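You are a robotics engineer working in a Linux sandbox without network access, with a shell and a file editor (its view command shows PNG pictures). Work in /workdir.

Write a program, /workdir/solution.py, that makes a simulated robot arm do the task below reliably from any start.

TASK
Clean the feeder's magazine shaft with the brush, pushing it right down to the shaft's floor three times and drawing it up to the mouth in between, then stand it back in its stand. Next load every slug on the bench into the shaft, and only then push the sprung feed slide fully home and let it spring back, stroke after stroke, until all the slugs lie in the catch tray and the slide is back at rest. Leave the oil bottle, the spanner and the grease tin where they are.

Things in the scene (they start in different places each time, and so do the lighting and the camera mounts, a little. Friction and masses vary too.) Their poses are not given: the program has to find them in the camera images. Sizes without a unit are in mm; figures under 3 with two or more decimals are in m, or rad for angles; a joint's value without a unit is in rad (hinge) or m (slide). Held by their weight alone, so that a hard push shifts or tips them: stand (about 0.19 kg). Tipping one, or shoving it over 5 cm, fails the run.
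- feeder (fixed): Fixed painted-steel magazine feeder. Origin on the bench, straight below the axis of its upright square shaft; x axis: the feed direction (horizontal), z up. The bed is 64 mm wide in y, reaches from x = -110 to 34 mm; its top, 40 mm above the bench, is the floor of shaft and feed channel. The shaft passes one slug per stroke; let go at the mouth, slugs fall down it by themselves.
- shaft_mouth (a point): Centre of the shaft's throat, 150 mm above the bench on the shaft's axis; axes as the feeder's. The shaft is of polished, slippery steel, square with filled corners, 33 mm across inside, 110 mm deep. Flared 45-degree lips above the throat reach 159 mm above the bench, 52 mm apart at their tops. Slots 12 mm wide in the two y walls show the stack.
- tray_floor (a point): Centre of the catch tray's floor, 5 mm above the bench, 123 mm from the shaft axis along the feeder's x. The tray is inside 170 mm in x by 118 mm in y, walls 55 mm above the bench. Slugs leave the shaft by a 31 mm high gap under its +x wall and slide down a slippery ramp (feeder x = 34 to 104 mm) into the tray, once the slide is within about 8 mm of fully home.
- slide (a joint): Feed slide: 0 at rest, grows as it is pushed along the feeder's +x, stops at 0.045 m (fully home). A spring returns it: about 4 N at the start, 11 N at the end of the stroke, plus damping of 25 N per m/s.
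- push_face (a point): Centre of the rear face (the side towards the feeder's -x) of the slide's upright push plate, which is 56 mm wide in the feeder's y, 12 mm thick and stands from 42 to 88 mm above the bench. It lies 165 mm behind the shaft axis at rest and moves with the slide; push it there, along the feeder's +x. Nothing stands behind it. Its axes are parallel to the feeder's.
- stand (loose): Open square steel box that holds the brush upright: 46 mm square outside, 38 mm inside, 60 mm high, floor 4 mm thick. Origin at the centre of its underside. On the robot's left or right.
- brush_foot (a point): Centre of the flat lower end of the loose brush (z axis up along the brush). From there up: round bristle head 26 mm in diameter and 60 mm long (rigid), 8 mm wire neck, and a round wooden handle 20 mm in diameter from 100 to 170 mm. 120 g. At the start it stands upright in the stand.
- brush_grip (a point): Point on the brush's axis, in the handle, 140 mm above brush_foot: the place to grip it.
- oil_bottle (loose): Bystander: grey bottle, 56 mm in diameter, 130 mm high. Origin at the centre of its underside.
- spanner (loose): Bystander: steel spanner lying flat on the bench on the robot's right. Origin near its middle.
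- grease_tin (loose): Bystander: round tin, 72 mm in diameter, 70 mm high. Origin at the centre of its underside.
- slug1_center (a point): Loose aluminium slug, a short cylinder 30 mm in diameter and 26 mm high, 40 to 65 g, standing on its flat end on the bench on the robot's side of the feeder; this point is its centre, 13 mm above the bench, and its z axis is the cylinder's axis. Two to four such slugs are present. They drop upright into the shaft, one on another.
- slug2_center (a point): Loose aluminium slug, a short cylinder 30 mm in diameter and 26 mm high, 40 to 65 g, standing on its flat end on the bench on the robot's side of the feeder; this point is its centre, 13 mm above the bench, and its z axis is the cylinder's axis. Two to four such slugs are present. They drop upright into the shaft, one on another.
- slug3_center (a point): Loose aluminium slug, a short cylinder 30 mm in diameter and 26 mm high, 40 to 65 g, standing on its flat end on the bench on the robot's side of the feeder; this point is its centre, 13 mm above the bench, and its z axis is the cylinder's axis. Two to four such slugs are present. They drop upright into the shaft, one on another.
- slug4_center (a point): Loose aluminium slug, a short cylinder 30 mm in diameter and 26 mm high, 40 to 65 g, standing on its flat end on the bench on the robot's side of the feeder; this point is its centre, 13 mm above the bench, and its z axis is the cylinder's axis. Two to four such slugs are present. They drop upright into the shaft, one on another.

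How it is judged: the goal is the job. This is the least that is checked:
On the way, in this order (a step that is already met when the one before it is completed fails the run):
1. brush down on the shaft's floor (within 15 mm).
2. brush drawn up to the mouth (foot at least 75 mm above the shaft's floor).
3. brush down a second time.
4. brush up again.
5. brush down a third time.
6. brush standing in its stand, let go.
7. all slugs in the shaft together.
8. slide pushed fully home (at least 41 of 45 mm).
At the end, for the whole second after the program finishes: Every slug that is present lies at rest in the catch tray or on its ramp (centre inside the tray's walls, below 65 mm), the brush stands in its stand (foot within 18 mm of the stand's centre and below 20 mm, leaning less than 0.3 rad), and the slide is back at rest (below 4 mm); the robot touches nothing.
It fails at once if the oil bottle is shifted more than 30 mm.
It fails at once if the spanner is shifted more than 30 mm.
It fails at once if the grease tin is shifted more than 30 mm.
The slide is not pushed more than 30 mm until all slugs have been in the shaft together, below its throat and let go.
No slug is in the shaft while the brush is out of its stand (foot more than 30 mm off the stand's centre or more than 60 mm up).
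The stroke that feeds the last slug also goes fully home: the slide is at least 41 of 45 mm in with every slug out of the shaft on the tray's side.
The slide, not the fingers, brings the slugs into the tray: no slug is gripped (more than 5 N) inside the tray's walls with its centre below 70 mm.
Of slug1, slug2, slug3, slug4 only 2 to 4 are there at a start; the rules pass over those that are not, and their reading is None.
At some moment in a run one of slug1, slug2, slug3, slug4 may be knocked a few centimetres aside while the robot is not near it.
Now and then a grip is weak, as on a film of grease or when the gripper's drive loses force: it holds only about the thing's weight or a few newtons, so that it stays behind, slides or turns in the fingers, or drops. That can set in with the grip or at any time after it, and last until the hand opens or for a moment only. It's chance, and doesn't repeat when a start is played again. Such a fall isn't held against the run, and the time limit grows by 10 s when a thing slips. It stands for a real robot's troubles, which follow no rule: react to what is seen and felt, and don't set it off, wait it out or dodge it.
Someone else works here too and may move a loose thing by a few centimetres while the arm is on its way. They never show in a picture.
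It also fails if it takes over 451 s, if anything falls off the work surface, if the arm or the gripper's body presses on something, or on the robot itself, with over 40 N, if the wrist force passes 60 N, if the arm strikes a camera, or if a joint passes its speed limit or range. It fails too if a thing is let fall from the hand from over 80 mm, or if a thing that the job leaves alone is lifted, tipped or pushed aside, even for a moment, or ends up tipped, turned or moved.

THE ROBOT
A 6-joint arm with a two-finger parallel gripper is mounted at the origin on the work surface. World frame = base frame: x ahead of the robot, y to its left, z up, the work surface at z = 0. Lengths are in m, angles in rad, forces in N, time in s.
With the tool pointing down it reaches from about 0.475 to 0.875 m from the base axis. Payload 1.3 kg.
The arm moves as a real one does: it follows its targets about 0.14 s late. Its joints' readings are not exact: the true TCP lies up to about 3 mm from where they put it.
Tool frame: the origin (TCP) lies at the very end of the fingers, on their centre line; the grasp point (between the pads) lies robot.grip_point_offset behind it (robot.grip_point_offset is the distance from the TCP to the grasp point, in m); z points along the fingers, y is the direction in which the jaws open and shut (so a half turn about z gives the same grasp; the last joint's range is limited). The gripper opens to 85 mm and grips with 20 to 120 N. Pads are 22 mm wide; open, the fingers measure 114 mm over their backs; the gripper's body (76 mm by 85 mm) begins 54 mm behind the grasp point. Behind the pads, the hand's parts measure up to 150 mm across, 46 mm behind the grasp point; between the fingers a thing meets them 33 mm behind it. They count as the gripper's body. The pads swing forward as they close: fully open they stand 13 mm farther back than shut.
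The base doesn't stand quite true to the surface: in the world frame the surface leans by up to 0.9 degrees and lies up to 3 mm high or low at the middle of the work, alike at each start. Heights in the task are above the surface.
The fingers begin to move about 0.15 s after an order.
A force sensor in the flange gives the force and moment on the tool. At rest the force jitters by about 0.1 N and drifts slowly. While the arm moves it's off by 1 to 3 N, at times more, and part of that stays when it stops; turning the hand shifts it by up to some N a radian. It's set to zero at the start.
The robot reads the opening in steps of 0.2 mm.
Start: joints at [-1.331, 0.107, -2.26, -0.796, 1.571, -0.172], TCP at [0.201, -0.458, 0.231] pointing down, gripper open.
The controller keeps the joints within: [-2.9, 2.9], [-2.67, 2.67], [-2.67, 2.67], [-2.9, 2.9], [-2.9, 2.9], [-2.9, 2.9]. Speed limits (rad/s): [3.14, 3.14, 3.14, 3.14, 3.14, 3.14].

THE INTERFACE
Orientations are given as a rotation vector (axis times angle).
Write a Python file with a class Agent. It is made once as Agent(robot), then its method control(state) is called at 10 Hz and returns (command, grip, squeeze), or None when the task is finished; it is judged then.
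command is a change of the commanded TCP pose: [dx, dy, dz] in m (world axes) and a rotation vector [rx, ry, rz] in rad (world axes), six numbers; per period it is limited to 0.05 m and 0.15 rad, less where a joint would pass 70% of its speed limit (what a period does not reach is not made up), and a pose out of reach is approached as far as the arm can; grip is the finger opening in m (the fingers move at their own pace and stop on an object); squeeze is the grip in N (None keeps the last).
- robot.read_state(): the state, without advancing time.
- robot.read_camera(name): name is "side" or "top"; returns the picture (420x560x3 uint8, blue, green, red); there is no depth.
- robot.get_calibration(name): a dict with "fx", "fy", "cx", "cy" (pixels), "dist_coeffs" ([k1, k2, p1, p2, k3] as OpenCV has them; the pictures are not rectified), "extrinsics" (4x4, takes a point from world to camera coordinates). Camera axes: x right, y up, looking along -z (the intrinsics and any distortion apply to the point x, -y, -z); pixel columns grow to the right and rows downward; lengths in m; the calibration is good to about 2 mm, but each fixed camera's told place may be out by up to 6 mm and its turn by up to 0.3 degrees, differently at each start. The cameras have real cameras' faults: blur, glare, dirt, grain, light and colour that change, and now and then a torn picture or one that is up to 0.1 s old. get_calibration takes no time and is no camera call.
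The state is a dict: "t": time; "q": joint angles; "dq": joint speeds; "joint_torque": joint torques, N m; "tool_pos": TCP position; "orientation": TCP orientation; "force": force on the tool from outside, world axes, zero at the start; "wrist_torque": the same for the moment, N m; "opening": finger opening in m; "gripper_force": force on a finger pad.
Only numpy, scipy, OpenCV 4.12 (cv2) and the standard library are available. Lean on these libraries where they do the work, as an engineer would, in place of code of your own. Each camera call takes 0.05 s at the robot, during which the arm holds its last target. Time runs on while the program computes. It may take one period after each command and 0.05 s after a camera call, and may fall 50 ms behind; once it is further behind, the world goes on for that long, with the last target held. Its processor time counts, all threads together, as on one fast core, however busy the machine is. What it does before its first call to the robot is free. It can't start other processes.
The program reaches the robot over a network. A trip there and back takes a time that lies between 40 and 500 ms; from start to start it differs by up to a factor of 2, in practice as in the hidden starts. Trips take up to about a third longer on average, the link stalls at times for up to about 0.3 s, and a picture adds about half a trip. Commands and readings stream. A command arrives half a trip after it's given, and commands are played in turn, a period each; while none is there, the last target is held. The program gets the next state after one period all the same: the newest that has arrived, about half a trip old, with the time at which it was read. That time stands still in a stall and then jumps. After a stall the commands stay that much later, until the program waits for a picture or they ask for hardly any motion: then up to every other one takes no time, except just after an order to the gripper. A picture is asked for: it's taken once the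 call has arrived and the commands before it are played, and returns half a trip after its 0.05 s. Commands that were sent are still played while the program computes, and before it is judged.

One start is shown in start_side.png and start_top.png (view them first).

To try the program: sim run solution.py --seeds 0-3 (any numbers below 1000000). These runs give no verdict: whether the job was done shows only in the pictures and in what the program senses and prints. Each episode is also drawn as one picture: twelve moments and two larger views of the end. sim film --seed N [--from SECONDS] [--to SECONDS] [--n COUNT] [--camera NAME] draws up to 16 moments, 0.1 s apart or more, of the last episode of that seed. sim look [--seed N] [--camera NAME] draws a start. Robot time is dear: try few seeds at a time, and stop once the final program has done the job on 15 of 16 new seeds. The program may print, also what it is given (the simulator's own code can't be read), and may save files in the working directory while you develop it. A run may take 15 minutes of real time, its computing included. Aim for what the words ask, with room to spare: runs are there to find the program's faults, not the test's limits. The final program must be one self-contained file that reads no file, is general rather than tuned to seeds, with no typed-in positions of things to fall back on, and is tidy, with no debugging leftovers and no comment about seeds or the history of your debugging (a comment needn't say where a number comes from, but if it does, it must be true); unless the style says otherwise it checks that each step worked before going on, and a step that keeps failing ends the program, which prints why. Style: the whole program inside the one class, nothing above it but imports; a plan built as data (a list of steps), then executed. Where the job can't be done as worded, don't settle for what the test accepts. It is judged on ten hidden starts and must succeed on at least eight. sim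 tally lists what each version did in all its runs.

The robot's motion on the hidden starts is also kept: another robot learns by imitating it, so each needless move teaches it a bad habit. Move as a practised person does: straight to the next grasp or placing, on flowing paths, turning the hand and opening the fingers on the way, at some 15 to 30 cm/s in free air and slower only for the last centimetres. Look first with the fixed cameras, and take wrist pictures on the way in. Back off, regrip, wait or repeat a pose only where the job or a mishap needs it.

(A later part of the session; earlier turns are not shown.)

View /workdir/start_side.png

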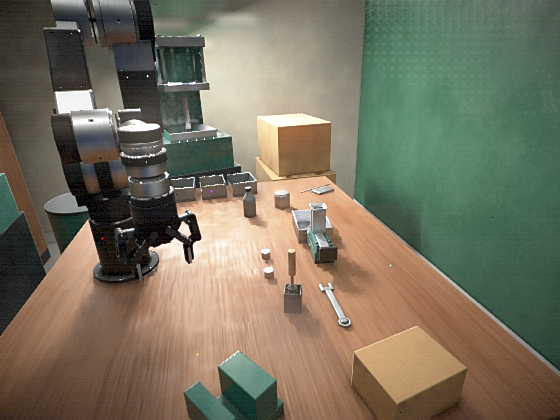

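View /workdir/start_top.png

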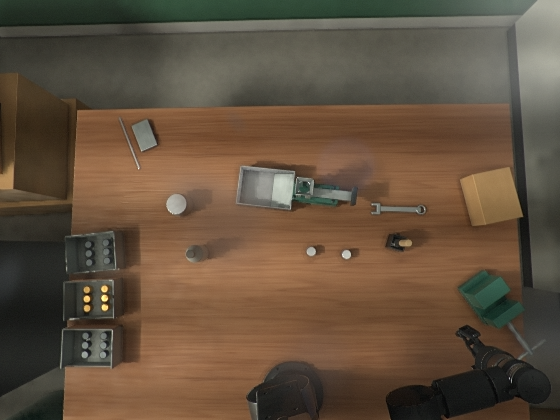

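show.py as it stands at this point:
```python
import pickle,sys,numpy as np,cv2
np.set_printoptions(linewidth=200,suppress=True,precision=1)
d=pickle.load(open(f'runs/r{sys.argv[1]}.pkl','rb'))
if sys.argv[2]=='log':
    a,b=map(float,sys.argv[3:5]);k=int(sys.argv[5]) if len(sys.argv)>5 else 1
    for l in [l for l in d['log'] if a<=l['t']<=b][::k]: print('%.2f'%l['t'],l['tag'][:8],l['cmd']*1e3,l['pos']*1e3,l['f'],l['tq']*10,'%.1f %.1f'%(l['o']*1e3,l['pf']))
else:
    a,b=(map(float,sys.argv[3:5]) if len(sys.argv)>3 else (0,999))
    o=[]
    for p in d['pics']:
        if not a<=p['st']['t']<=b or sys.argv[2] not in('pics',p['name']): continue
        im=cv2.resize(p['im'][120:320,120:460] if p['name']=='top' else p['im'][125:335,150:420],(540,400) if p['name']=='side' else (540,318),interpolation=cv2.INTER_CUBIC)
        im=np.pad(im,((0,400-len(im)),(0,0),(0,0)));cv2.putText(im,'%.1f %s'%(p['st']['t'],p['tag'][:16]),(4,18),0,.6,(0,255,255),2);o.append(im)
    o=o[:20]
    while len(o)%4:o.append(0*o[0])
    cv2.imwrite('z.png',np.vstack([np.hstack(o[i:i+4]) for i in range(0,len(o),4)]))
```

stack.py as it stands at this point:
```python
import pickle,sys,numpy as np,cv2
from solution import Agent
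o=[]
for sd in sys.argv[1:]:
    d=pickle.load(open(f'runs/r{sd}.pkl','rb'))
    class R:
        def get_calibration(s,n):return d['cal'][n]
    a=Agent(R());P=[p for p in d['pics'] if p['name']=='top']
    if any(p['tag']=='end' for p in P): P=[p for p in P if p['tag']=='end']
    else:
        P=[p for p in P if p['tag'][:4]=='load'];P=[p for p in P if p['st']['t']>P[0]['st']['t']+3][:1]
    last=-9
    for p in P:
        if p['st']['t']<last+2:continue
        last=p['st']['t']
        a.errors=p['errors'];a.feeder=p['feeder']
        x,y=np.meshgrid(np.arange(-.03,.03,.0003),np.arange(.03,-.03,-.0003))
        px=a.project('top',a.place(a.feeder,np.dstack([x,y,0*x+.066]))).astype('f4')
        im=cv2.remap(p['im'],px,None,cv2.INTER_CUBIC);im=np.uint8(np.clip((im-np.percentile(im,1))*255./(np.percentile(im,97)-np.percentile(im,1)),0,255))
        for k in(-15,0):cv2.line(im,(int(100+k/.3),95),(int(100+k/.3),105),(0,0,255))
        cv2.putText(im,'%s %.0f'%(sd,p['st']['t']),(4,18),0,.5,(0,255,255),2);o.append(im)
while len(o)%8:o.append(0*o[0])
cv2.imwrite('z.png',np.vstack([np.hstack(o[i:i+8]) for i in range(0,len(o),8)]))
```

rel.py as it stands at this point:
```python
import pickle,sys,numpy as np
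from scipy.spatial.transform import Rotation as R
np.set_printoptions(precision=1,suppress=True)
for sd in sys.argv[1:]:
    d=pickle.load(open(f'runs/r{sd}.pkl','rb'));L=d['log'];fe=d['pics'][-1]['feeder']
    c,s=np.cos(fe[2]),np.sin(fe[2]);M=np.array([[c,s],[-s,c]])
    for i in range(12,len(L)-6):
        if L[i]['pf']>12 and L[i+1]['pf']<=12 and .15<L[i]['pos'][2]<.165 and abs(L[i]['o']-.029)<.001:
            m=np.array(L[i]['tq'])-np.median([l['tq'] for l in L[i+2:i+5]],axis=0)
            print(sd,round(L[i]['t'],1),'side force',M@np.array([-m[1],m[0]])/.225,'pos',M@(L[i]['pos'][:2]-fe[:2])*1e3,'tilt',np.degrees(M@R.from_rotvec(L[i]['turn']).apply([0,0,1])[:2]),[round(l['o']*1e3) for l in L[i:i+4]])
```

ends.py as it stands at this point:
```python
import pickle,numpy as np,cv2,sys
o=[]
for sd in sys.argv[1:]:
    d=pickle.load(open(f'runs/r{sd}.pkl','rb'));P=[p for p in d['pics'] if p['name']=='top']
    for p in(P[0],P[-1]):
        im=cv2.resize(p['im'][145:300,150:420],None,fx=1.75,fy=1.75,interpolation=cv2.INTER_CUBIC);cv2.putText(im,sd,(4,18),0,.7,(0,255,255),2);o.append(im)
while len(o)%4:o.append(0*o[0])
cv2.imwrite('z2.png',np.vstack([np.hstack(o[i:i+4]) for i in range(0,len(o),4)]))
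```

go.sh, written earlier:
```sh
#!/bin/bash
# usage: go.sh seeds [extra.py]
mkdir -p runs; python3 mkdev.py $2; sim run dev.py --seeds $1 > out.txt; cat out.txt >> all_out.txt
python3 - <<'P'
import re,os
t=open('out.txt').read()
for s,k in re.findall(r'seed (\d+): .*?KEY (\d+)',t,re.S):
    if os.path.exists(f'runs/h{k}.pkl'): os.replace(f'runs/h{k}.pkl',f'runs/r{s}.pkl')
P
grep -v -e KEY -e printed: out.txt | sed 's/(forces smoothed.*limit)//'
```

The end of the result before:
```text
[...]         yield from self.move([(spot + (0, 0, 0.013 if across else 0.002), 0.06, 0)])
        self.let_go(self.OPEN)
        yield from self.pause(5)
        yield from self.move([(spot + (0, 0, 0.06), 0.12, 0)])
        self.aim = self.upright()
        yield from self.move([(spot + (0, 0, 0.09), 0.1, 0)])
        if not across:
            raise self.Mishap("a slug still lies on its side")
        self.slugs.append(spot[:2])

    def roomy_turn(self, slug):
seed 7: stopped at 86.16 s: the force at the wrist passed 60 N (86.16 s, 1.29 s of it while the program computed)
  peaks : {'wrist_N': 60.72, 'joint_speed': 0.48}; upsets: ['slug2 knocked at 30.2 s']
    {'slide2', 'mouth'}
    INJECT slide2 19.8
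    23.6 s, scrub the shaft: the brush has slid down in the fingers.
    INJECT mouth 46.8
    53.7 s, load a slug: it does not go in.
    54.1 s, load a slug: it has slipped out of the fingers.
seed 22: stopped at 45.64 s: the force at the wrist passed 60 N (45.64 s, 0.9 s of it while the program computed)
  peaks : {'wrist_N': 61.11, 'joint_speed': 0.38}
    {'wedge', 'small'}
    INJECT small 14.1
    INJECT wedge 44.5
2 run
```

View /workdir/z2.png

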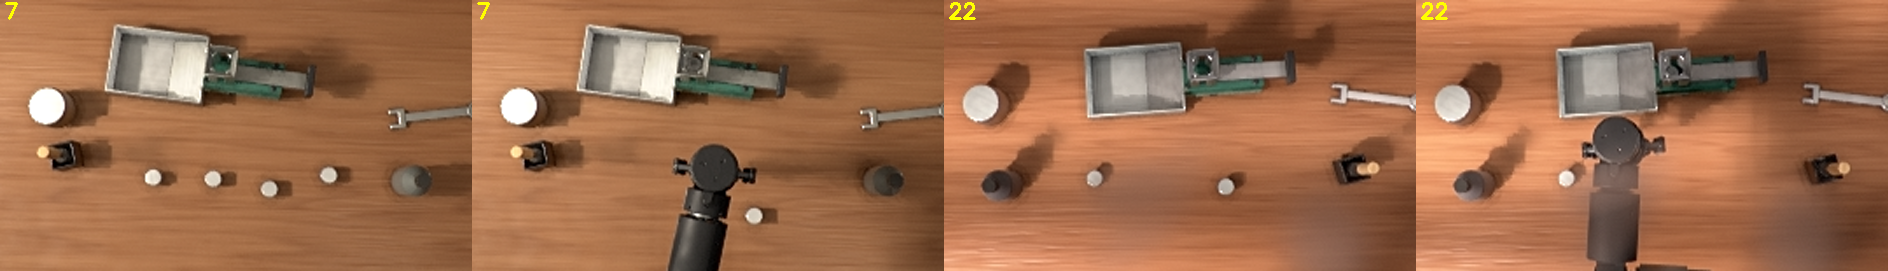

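```bash
cd /workdir && python3 show.py 7 log 46.5 61 3;python3 show.py 7 log 84 87 3; python3 stack.py 7 200 201 202 203 6 13; python3 rel.py 7
```

View /workdir/z.png

```text
46.52 load a s [647.1  45.5 213.5] [561.2  99.8 153.4] [-1.8  2.2 -2.1] [0.5 0.6 0.4] 28.9 21.1
46.82 load a s [650.2  43.5 175.2] [616.6  64.8 196.1] [-2.3  2.7 -0.5] [0.4 0.4 0.5] 28.9 21.1
47.12 load a s [650.2  43.5 161.7] [646.  46. 207.] [-3.7  1.9  1.3] [0.4 0.3 0.5] 28.9 21.1
47.41 load a s [650.2  43.5 159.5] [647.6  44.5 169.2] [-3.   1.6 -0.2] [0.6 0.5 0.4] 38.0 0.0
47.73 load a s [650.2  43.5 159.5] [650.9  41.1 162.8] [-15.9  -1.9  16.6] [-7.  28.1  0.5] 26.1 20.1
48.02 load a s [648.3  43.1 163.6] [651.1  41.2 162.6] [-20.   -2.4  19.4] [-9.8 35.8  0.2] 26.0 20.3
48.32 load a s [648.3  43.1 159.5] [651.1  41.2 162.7] [-17.   -2.1  16.4] [-9.  29.4  0.3] 25.8 20.1
48.62 load a s [648.3  43.1 159.5] [649.8  41.3 164.1] [ 0.2 -3.4  3.3] [-10.8  -5.    0.6] 25.8 20.3
48.92 load a s [648.2  42.7 165.4] [650.4  41.2 163.1] [-4.4 -3.9 10.4] [-11.3   3.8   0.5] 25.8 21.0
49.23 load a s [647.8  41.1 159.5] [650.4  41.2 163.1] [-4.4 -3.4 10.4] [-11.    3.8   0.6] 25.8 21.0
49.52 load a s [647.8  41.1 159.5] [649.1  41.3 164.9] [ 0.9 -1.6  2. ] [-6.1 -6.8  0.6] 25.8 20.6
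49.83 load a s [647.8  41.1 161.8] [650.2  40.9 163.1] [ 0.2 -1.4 10.1] [-5.2 -4.9  0.4] 25.8 21.1
50.12 load a s [649.2  39.7 161.1] [650.2  40.9 163.1] [ 0.1 -1.1  9.9] [-5.  -4.4  0.4] 25.8 21.1
50.42 load a s [649.2  39.7 159.5] [649.3  41.  164.2] [ 3.7 -0.3  5.1] [ -4.2 -12.7   0.4] 25.8 21.0
50.72 load a s [649.2  39.7 159.5] [650.4  40.7 163. ] [-4.5  1.5 12.9] [-0.3  3.8  0.3] 25.8 21.3
51.02 load a s [647.2  39.7 163.6] [650.6  40.7 162.8] [-9.5  1.6 16.5] [ 0.1 13.3  0.3] 25.8 21.6
51.33 load a s [647.2  39.7 159.5] [650.5  40.7 162.8] [-4.8  1.7 12.7] [-0.1  4.4  0.4] 25.8 21.0
51.62 load a s [647.2  39.7 159.5] [649.1  40.8 164.6] [4.1 2.2 4.7] [  0.6 -14.    0.4] 25.8 20.6
51.92 load a s [647.6  39.7 165.4] [649.9  40.6 163.3] [4.3 1.9 8. ] [  0.6 -14.    0.3] 25.8 20.9
52.22 load a s [649.2  39.7 159.5] [649.9  40.6 163.3] [4.4 1.9 7.6] [  0.5 -14.1   0.3] 25.8 20.9
52.51 load a s [649.2  39.7 159.5] [649.   40.7 164.8] [3.3 1.3 3.4] [  1.  -12.1   0.3] 25.8 20.0
52.81 load a s [649.2  39.7 161.8] [650.5  40.6 162.8] [-7.9  2.  16.3] [1.5 9.7 0.3] 25.8 21.9
53.12 load a s [647.2  39.9 161.1] [650.5  40.7 162.7] [-8.1  2.4 16.2] [ 1.2 10.8  0.3] 25.8 21.9
53.42 load a s [647.2  39.9 169.5] [649.7  40.6 163.8] [4.3 2.1 3.4] [  1.2 -12.9   0.3] 25.8 20.1
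53.73 load a s [647.2  39.9 179.8] [649.6  40.6 163.7] [5.3 1.6 6.1] [  0.7 -17.    0.3] 25.8 20.9
54.01 load a s [647.2  39.9 164.3] [646.1  40.8 169.5] [1.7 1.7 1. ] [-0.  -8.4  0.4] 24.8 16.0
54.33 load a s [649.5  43.1 182. ] [646.7  40.7 176.2] [-3.   1.9 -0. ] [0.7 0.7 0.3] 0.0 0.0
54.62 load a s [649.9  43.5 164.2] [645.8  40.5 163.8] [-2.2  2.   0.1] [0.9 0.3 0.3] 2.4 0.0
54.92 load a s [649.9  43.5 161. ] [650.8  43.1 181. ] [-2.8  1.6  0.9] [0.6 0.5 0.4] 45.8 0.0
55.22 load a s [649.9  43.5 161. ] [649.   43.6 161.7] [-2.6  1.5  0.1] [0.5 0.5 0.4] 56.1 0.0
55.52 load a s [649.9  43.5 161. ] [649.7  43.5 160.6] [-2.9  1.8  0.1] [0.6 0.6 0.4] 56.1 0.0
55.83 load a s [649.9  43.5 161. ] [649.6  43.6 160.5] [-2.7  2.1  0. ] [0.7 0.5 0.4] 56.1 0.0
56.11 load a s [649.9  43.5 161. ] [649.6  43.7 160.6] [-2.6  2.1  0.2] [0.6 0.6 0.3] 26.5 0.0
56.42 load a s [649.9  43.5 161. ] [649.6  43.7 160.6] [-2.4  1.6 -0.1] [0.6 0.5 0.4] 0.0 0.0
56.82 load a s [649.   44.6 172. ] [649.6  43.7 160.6] [-2.7  1.8  0. ] [0.6 0.6 0.4] 0.0 0.0
57.12 load a s [635.2  61.9 184.5] [649.5  43.7 161. ] [-2.8  2.1 -0. ] [0.6 0.5 0.3] 5.8 0.0
57.42 load a s [606.9  97.2 191.3] [647.2  46.3 174.1] [-1.2  1.2 -1.4] [0.3 0.4 0.2] 50.7 0.0
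57.72 load a s [576.1 135.7 198.7] [631.   66.7 185.2] [-0.2  1.4 -1.6] [0.4 0.1 0.1] 56.1 0.0
58.02 load a s [545.3 174.3 206.1] [602.1 103.  192.6] [ 0.2  0.5 -1.2] [0.2 0.1 0. ] 56.1 0.0
58.32 load a s [514.9 212.3 213.4] [571.4 141.6 200.4] [-0.4 -0.3 -0.8] [-0.  -0.1 -0.1] 56.1 0.0
58.62 load a s [494.3 238.  218.4] [541.2 180.3 208.7] [ 1.7 -2.6 -0.2] [-0.3 -0.2 -0.1] 56.1 0.0
58.90 load a s [487.4 246.6 220. ] [513.4 215.4 215.8] [ 0.5 -1.7 -0.5] [-0.   0.  -0.1] 56.1 0.0
59.20 load a s [487.4 246.6 220. ] [493.5 239.3 218.8] [ 0.7 -2.4  0.1] [-0.2 -0.1 -0.1] 56.1 0.0
60.15 load a s [486.3 243.7 214.6] [487.1 246.8 219.6] [ 0.9 -2.  -0.1] [-0.2 -0.2 -0. ] 56.1 0.0
60.44 load a s [483.  235.1 198.6] [486.6 246.6 219.1] [ 0.1 -0.9  0.3] [-0.2 -0.2 -0.1] 56.1 0.0
60.75 load a s [477.5 220.7 172. ] [485.2 243.3 212.7] [0.1 0.5 1.5] [-0.  -0.3 -0.1] 56.1 0.0
84.08 push the [ 631.3 -136.7  107.7] [640.1 -56.8 149.7] [-0.4 -1.2  1.5] [ 0.1 -0.2 -0. ] 0.0 0.0
84.38 push the [ 630.5 -144.7   78.2] [ 635.3 -103.5  126.5] [-1.1 -1.7  0.2] [-0.1 -0.2 -0.1] 0.0 0.0
84.67 push the [ 630.5 -144.7   66. ] [ 631.4 -137.4  105.1] [ 0.5 -1.9  1.8] [-0.5 -0.2 -0.1] 0.0 0.0
84.98 push the [ 631.1 -138.    66. ] [ 629.7 -143.6   74.5] [ 0.1 -2.7 -0.1] [-0.4 -0.1 -0.1] 0.0 0.0
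85.28 push the [ 632.6 -123.4   66. ] [ 630.4 -144.3   66.2] [ 0.5 -1.3  0.6] [-0.3 -0.3 -0. ] 0.0 0.0
85.58 push the [ 634.8 -102.8   66. ] [ 631.8 -137.3   66.4] [-0.1 -2.   0.4] [-0.3 -0.3 -0.1] 0.0 0.0
7 68.7 side force [-1.4 -4.3] pos [-0.4  2.3] tilt [-0.1 -0.1] [29, 31, 46, 56]
7 75.6 side force [-0.  0.] pos [0.1 0.1] tilt [-0. -0.] [29, 31, 46, 56]
7 82.5 side force [-0.  0.] pos [0.1 0.1] tilt [-0. -0.] [29, 30, 46, 56]
```

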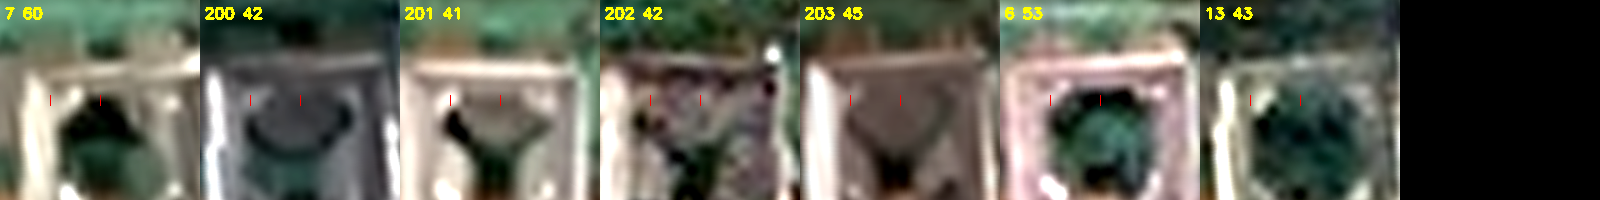

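```bash
cd /workdir && cat > x_wedge.py <<'E'
class Agent(Logged):
    once=1
    def execute(s,plan):
        return super().execute([plan[0],('pre',s.pre),plan[-1]])
    def pre(s):
        yield from s.travel((*s.mouth(),.30),turn=s.upright());yield from s.look_at_rest()
        yield from s.travel((.5,-.15,.25));yield from s.look_at_rest()
    def seat(s,c,r,t):
        if s.once:
            s.once=0
            yield from s.travel((*c+[.006,.003],.178),turn=t);yield from s.pause(6);s.let_go(s.OPEN);yield from s.pause(8);s.lost_at=s.position;raise s.Mishap('inj')
        return (yield from super().seat(c,r,t))
    def clear_mouth(s):
        r=yield from super().clear_mouth();print('cleared',r,s.time);return r
E
./go.sh 22,101 x_wedge.py | grep -v drawn; python3 ends.py 22 101
```

View /workdir/z2.png

```bash
cd /workdir && sed -n 1,345p solution.py
```

```text
seed 22: ran (50.29 s, 0.83 s of it while the program computed)
  peaks : {'wrist_N': 27.26, 'joint_speed': 0.42}
    15.0 s, load a slug: inj.
    cleared True 20.6333
    Done after 48.8 s: shaft brushed, 2 slugs fed into the tray.
seed 101: ran (50.99 s, 0.86 s of it while the program computed)
  peaks : {'wrist_N': 21.86, 'joint_speed': 0.42}; upsets: ['slug3 knocked at 35.2 s']
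    15.1 s, load a slug: inj.
    cleared True 20.7333
    Done after 49.5 s: shaft brushed, 2 slugs fed into the tray.
2 run
```

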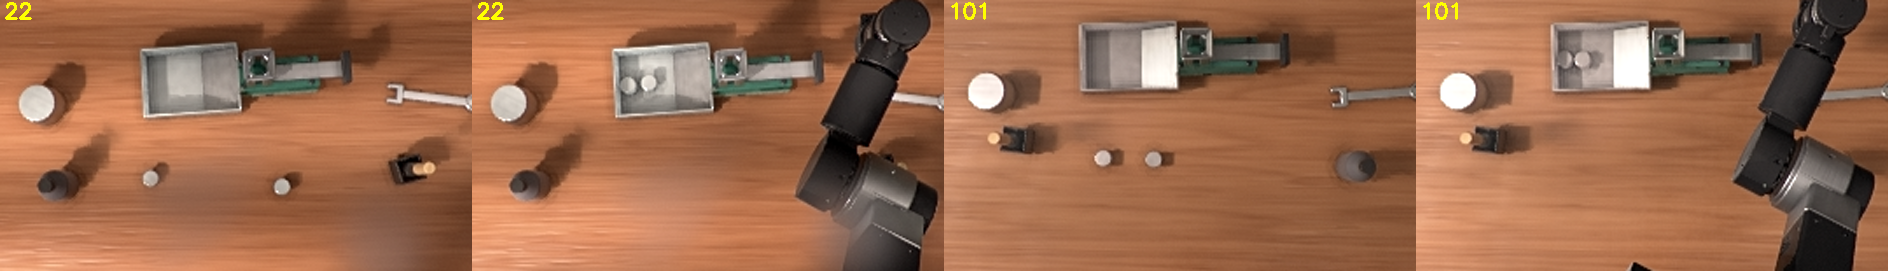

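```text
from collections import deque
from itertools import product

import cv2
import numpy as np
from scipy.ndimage import gaussian_filter1d, map_coordinates, maximum_filter, minimum_filter1d, uniform_filter1d
from scipy.optimize import least_squares, minimize
from scipy.spatial.transform import Rotation


class Agent:
    """Brushes out the feeder's shaft, loads the slugs and feeds them into the catch tray.

    Everything is worked out in the bench frame: the world frame, levelled to the bench.
    A step of the plan is a generator that yields one command per period. It raises Mishap
    when a check fails, and is then started again from whatever state things are in.
    """

    class Mishap(Exception):
        """A step did not work; the message says why."""

    PERIOD = 0.1
    TRIES = 5

    # The work cell, as measured by touch and with the top camera.
    BENCH_HEIGHT, BENCH_LEAN = 0.011, (-0.0055, 0.0140, 0.0)
    CAP_HEIGHT, CAP_RADIUS = 0.281, 0.0312    # the round cap on top of the wrist, above the TCP
    SENSOR_HEIGHT = 0.213                     # the force sensor, above the TCP
    HALF_FINGER = 0.0123

    # The part of the bench that is searched.
    CORNER, EXTENT = np.array([0.25, -0.55]), np.array([0.768, 1.1])

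    # The things. The feeder's parts are boxes: (from x, to x, half width, height).
    FEEDER_PARTS = ((-0.165, -0.110, 0.028, 0.088), (-0.110, 0.035, 0.032, 0.074),
                    (-0.029, 0.029, 0.029, 0.160), (0.035, 0.211, 0.062, 0.055))
    SHAFT_FLOOR, THROAT, LIPS = 0.040, 0.150, 0.159
    PUSH_FACE, TRAVEL = -0.165, 0.045
    STAND_FLOOR, STAND_RIM = 0.004, 0.060
    BRUSH_LENGTH, HANDLE_RADIUS, HEAD_RADIUS = 0.170, 0.010, 0.013
    SLUG_RADIUS, SLUG_HEIGHT = 0.015, 0.026

    # The way they are handled.
    BRUSH_HOLD, SLUG_HOLD = 0.128, 0.012      # TCP above the underside of the thing held
    MOST_SAG = 0.038                          # how far the brush can slide down and still be held
    SEAT = 0.0025                             # how far a thing is started into an opening
    FREE_FALL = 0.070                         # the farthest a slug is let fall without rubbing on the shaft's wall
    LOADING = np.pi / 2                       # the hand's angle for loading: jaws along the feed direction
    PUSH_HEIGHT = 0.066
    OPEN, SQUEEZE = 0.056, 20.0
    FAST, ACCELERATION = 0.28, 0.7
    MARGIN = 0.010

    def __init__(self, robot):
        self.robot = robot
        self.lean = Rotation.from_rotvec(self.BENCH_LEAN)
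        self.origin = np.array([0.0, 0.0, self.BENCH_HEIGHT])
        self.cameras = {name: self.told_camera(robot.get_calibration(name)) for name in ("top", "side")}
        self.errors = {name: np.zeros(6) for name in self.cameras}
        self.cap_sightings = []
        self.rests = 0

        self.commands = None
        self.target = self.target_turn = None     # the commanded pose
        self.aim = None                           # the turn that the hand takes on with its next move
        self.set_off = np.zeros(3)                # where the TCP was read when the last move was ordered
        self.strayed = 0.0                        # the farthest it has been read from there since
        self.grip = 0.085
        self.loads = deque(maxlen=12)             # the latest forces and moments at the wrist
        self.held = None                          # width of the thing in the hand
        self.hold = 0.0                           # how far it reaches below the TCP
        self.aside = np.zeros(2)                  # where its axis lies from the TCP's
        self.lost_at = None                       # where a thing last slipped out of the fingers

        self.feeder = None                        # x, y and yaw
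        self.mouth_shift = np.zeros(2)            # where the shaft is felt, from where it is seen
        self.empty_shaft = self.slide_at_rest = None
        self.bystanders = []

        self.stand = self.brush = None            # x and y, the brush's as it stands in the stand
        self.brush_place = "stand"
        self.floor = None                         # TCP height at which the brush meets the shaft's floor
        self.doubt = 0.0                          # how much farther down the brush may reach
        self.head_depth = None                    # how far below the TCP the top of its head was last seen
        self.head_length = 0.060                  # from there to its foot
        self.lowest = np.inf                      # lowest TCP height since the brush last started down

        self.slugs, self.total, self.loaded = [], 0, 0
        self.bare = None                          # the pixels in which a slug may turn up

        self.home = self.TRAVEL + 0.0085          # how far to push to reach the stop, as the arm gives a little
        self.idle_load = None                     # what the wrist reads behind the slide
        self.extra_strokes = 0

    # ------------------------------------------------------------------ the plan

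    def control(self, state):
        self.sense(state)
        self.loads.append(self.load)
        if self.commands is None:
            self.target, self.target_turn, self.aim = self.position, self.turn, self.turn
            self.commands = self.execute([
                ("survey the bench", self.survey),
                ("take the brush", self.take_brush),
                ("bring the brush to the shaft", self.enter_shaft),
                *[("scrub the shaft", self.scrub)] * 3,
                ("stand the brush in its stand", self.stow_brush),
                ("count the slugs", self.count_slugs),
            ])
        command = next(self.commands, None)
        return None if command is None else (command, self.grip, self.SQUEEZE)

    def execute(self, plan):
        """Runs the steps in turn. A step may return further steps, which then come next."""
        while plan:
            name, step = plan.pop(0)
            for _ in range(self.TRIES):
                try:
                    plan[:0] = (yield from step()) or []
                    break
                except self.Mishap as mishap:
                    print(f"{self.time:.1f} s, {name}: {mishap}.")
            else:
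                print(f"Giving up: could not {name} in {self.TRIES} tries.")
                return
        print(f"Done after {self.time:.1f} s: shaft brushed, {self.loaded} slugs fed into the tray.")

    def survey(self):
        yield from self.pause(1)
        top, side = self.look("top"), self.look("side")
        self.find_feeder(top, side)
        self.empty_shaft = self.shaft_green(top)
        self.slide_at_rest = self.slide_strip(top)
        self.find_brush(top)
        self.find_bystanders(top)
        self.update_slugs(top)
        self.bare = self.bare_bench(top)

    # ------------------------------------------------------------------ the brush

    def take_brush(self):
        """Grips the brush where it stands, in its stand or in the shaft."""
        self.let_go(0.07)
        if self.lost_at is not None:
            self.brush_place = "shaft" if self.over_mouth(self.lost_at) else "stand"
            self.lost_at = None
        if self.brush_place == "shaft":
            yield from self.wait_until(lambda: self.opening > self.OPEN - 0.01)
            yield from self.travel((*self.mouth(), self.SHAFT_FLOOR + self.BRUSH_HOLD), speed=0.1)
            yield from self.grasp(2 * self.HANDLE_RADIUS, self.BRUSH_HOLD)
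        else:
            tip = self.STAND_FLOOR + self.BRUSH_LENGTH
            sights = (0.034, 0.03), (0.015, tip)
            yield from self.watch(self.stand, sights, tip + 0.03, self.find_brush, self.upright())
            handle = (*self.brush, self.STAND_FLOOR + self.BRUSH_HOLD)
            yield from self.travel((*self.brush, tip + 0.01), [(handle, 0.12, 0)])
            self.grip = 0.0
            yield from self.look_at_rest()
            yield from self.grasp(2 * self.HANDLE_RADIUS, self.BRUSH_HOLD, self.brush)
        self.floor, self.head_depth, self.doubt = None, None, 0.004

    def enter_shaft(self):
        """Carries the brush over the mouth, sees how far down it reaches, and starts it into the throat."""
        if self.held is None:
            yield from self.take_brush()
        if self.brush_place != "shaft":
            yield from self.travel((*self.mouth() - self.aside, self.hold + self.LIPS + 0.028))
            self.brush_place = "shaft"
            yield from self.look_at_rest()
            sag = self.measure_sag(self.look("side"))
            self.check_grip()
            if sag > 0.008:
                self.hold, self.doubt = self.hold + sag, 0.008
            else:
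                self.doubt += max(sag, 0)
        yield from self.seat(self.mouth(), self.THROAT)
        self.head_depth = self.measure_head(self.look("side"))

    def scrub(self):
        """Pushes the brush down to the shaft's floor and draws it up to the mouth."""
        if self.held is None:
            yield from self.take_brush()
        yield from self.push_brush_down()
        floor = self.floor
        if self.hold > self.BRUSH_HOLD + 0.008:
            yield from self.take_brush()
        up = (*self.mouth() - self.aside, self.hold + self.THROAT - self.SEAT)
        yield from self.move([(up, 0.18, 0)], self.dropped)
        yield from self.pause(2)
        self.head_depth = self.measure_head(self.look("side"))
        self.check_grip()
        sag = self.head_depth + self.head_length - self.hold
        if sag > 0.0035:
            self.hold, self.doubt, self.floor = self.hold + sag, 0.006, None
        if sag > 0.015:
            raise self.Mishap("the brush has slid down in the fingers")
        if self.lowest > floor + 0.003:
            raise self.Mishap("the brush did not reach the floor")

    def push_brush_down(self):
        """Feels for the floor, unless it has been felt with the brush sitting in the fingers as it does now."""
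        axis = self.mouth() - self.aside
        self.lowest = np.inf
        if self.floor is not None:
            yield from self.move([((*axis, self.floor + 0.007), 0.16, 0), ((*axis, self.floor), 0.03, 0)])
            yield from self.pause(2)
            return
        near = self.SHAFT_FLOOR + self.hold + self.doubt
        yield from self.move([((*axis, near + 0.006), 0.16, 0), ((*axis, near), 0.03, 0)])
        calm = self.calm_load()
        felt = yield from self.move([((*axis, self.SHAFT_FLOOR + self.BRUSH_HOLD - 0.008), 0.005, 0)],
                                    lambda: self.load[2] - calm[2] > 4 and self.position[2] < near + 0.002)
        if not felt:
            self.let_go(self.OPEN)
            raise self.Mishap("the brush gives way in the fingers")
        self.hold = self.position[2] - self.SHAFT_FLOOR
        self.floor, self.doubt = self.position[2] - 0.0008, 0.0
        if self.head_depth is not None:
            self.head_length = self.hold - self.head_depth

    def mouth(self):
        return self.feeder[:2] + self.mouth_shift

    def over_mouth(self, point):
        return np.linalg.norm(point[:2] - self.mouth()) < 0.025

    def stow_brush(self):
        """Lowers the brush into its stand and lets it go."""
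        if self.held is None:
            yield from self.take_brush()
        lead = self.brush - self.stand
        rise = yield from self.watch(self.stand, ((0.034, 0.03),), self.hold + self.STAND_RIM + 0.06, self.find_stand)
        self.brush = self.stand + lead
        yield from self.seat(self.brush, self.STAND_RIM)
        self.brush_place = "stand"
        down = self.hold + self.doubt + self.STAND_FLOOR + 0.0025
        yield from self.move([((*self.target[:2], down + 0.006), 0.1, 0), ((*self.target[:2], down), 0.03, 0)])
        self.let_go(self.OPEN)
        top = yield from self.look_at_rest()
        self.update_slugs(top)
        if self.fit_stand(top, self.stand, 1)[0] < 0.3 * rise:
            raise self.Mishap("the stand has shifted")

    # ------------------------------------------------------------------ the slugs

    def count_slugs(self):
        """Plans to load the slugs that are still out, or else to feed them."""
        count = "count the slugs", self.count_slugs
        if self.loaded < self.total:
            return [("load a slug", self.load_slug)] * (self.total - self.loaded) + [count]
        if self.loaded < 2:
            yield from self.search_bench()
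            if self.loaded == self.total:
                raise self.Mishap("there are too few slugs to be seen")
            return [count]
        return [("push the slide home", self.stroke)] * self.loaded + [("empty the shaft", self.check_feeder)]

    def load_slug(self):
        """Takes the nearest slug, starts it into the throat and lets it go."""
        if self.lost_at is not None and (yield from self.account_for_slug()):
            return
        if self.held is None:
            yield from self.take_slug()
        turn = self.upright(self.LOADING)
        self.aside = seen = (turn * self.aim.inv()).apply((*self.aside, 0))[:2]
        calm = yield from self.seat(self.mouth(), self.THROAT, turn)
        self.mouth_shift = self.mouth_shift + 0.7 * (seen - self.aside)
        if self.THROAT - self.SHAFT_FLOOR - self.loaded * self.SLUG_HEIGHT > self.FREE_FALL:
            yield from self.lean_on_wall(calm)
        self.let_go(self.OPEN)
        self.loaded += 1
        yield from self.pause(3)

    def lean_on_wall(self, calm):
        """Rests the slug against a side wall, so that it rubs its way down instead of falling freely.

        An end wall will not do: it sends the slug bouncing towards the outlet, where it jams the slide.
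        """
        side = np.cross((0, 0, 1), self.forward())
        if self.side_force(calm) @ side[:2] > 0.5:
            side = -side

        def leaning():
            return -self.side_force(calm) @ side[:2] > 1.0

        yield from self.move([(self.target + 0.0075 * side, 0.0035, 0)], lambda: leaning() or self.dropped())
        self.check_grip()

    def take_slug(self):
        self.let_go(self.OPEN)
        if not self.slugs:
            yield from self.search_bench()
        if not self.slugs:
            raise self.Mishap("a slug is missing")
        slug = min(self.slugs, key=lambda slug: np.linalg.norm(slug - self.target[:2]))

        def relocate(view):
            near = [seen for seen in self.update_slugs(view) if np.linalg.norm(seen - slug) < 0.1]
            if not near:
                raise self.Mishap("the slug is not where it was")
            return min(near, key=lambda seen: np.linalg.norm(seen - slug))

        sights = ((0.03, self.SLUG_HEIGHT),)
        slug = yield from self.watch(slug, sights, 0.06, relocate, self.roomy_turn(slug), at_rest=False)
        descent = [((*slug, self.SLUG_HOLD), 0.08, 0)]
        yield from self.travel((*slug, self.SLUG_HEIGHT + 0.008), descent, self.roomy_turn(slug))
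        yield from self.grasp(2 * self.SLUG_RADIUS, self.SLUG_HOLD, slug)
        self.slugs = [other for other in self.slugs if other is not slug]

    def account_for_slug(self):
        """Finds out where a slug that slipped has gone. Returns True if it has gone down the shaft."""
        place, self.lost_at = self.lost_at, None
        if place[2] < 0.09 and self.feeder_distance((*place[:2], 0)) > 0.02:
            self.slugs.append(place[:2])
            return False
        may_be_in = self.over_mouth(place) and not (yield from self.clear_mouth())
        yield from self.search_bench()
        in_shaft = may_be_in and self.loaded + len(self.slugs) < self.total
        self.loaded += in_shaft
        return in_shaft

    def clear_mouth(self):
        """Feels for a slug that has caught on the lips. If there is one, puts it on the bench and returns True."""
        yield from self.travel((*self.mouth(), self.LIPS + 0.03), [((*self.mouth(), self.LIPS + 0.002), 0.06, 0)])
        yield from self.wait_until(lambda: self.arrived() and self.opening > self.OPEN - 0.01)
        self.grip = 0.0
        yield from self.wait_until(lambda: self.pad_force > 10 or self.opening < 0.015)
        yield from self.pause(3)
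        if self.opening < 0.015:
            return False
        self.held, self.hold = self.opening, self.SLUG_HEIGHT
        spot = self.free_spot()
        yield from self.travel((*spot, 0.05), [((*spot, self.hold), 0.06, 0)], self.upright())
        self.let_go(self.OPEN)
        yield from self.pause(5)
        yield from self.move([((*spot, 0.06), 0.12, 0)])
        return True

    def free_spot(self):
        """A place on the bench in front of the feeder with room to put a slug down."""
        spots = np.array([(*self.feeder[:2] * share + (0, y), 0.006)
                          for share in (0.66, 0.72) for y in (-0.11, -0.06, 0.06, 0.11)])
        return spots[np.argmax(self.clearance(spots, self.upright()))][:2]

    def search_bench(self):
```

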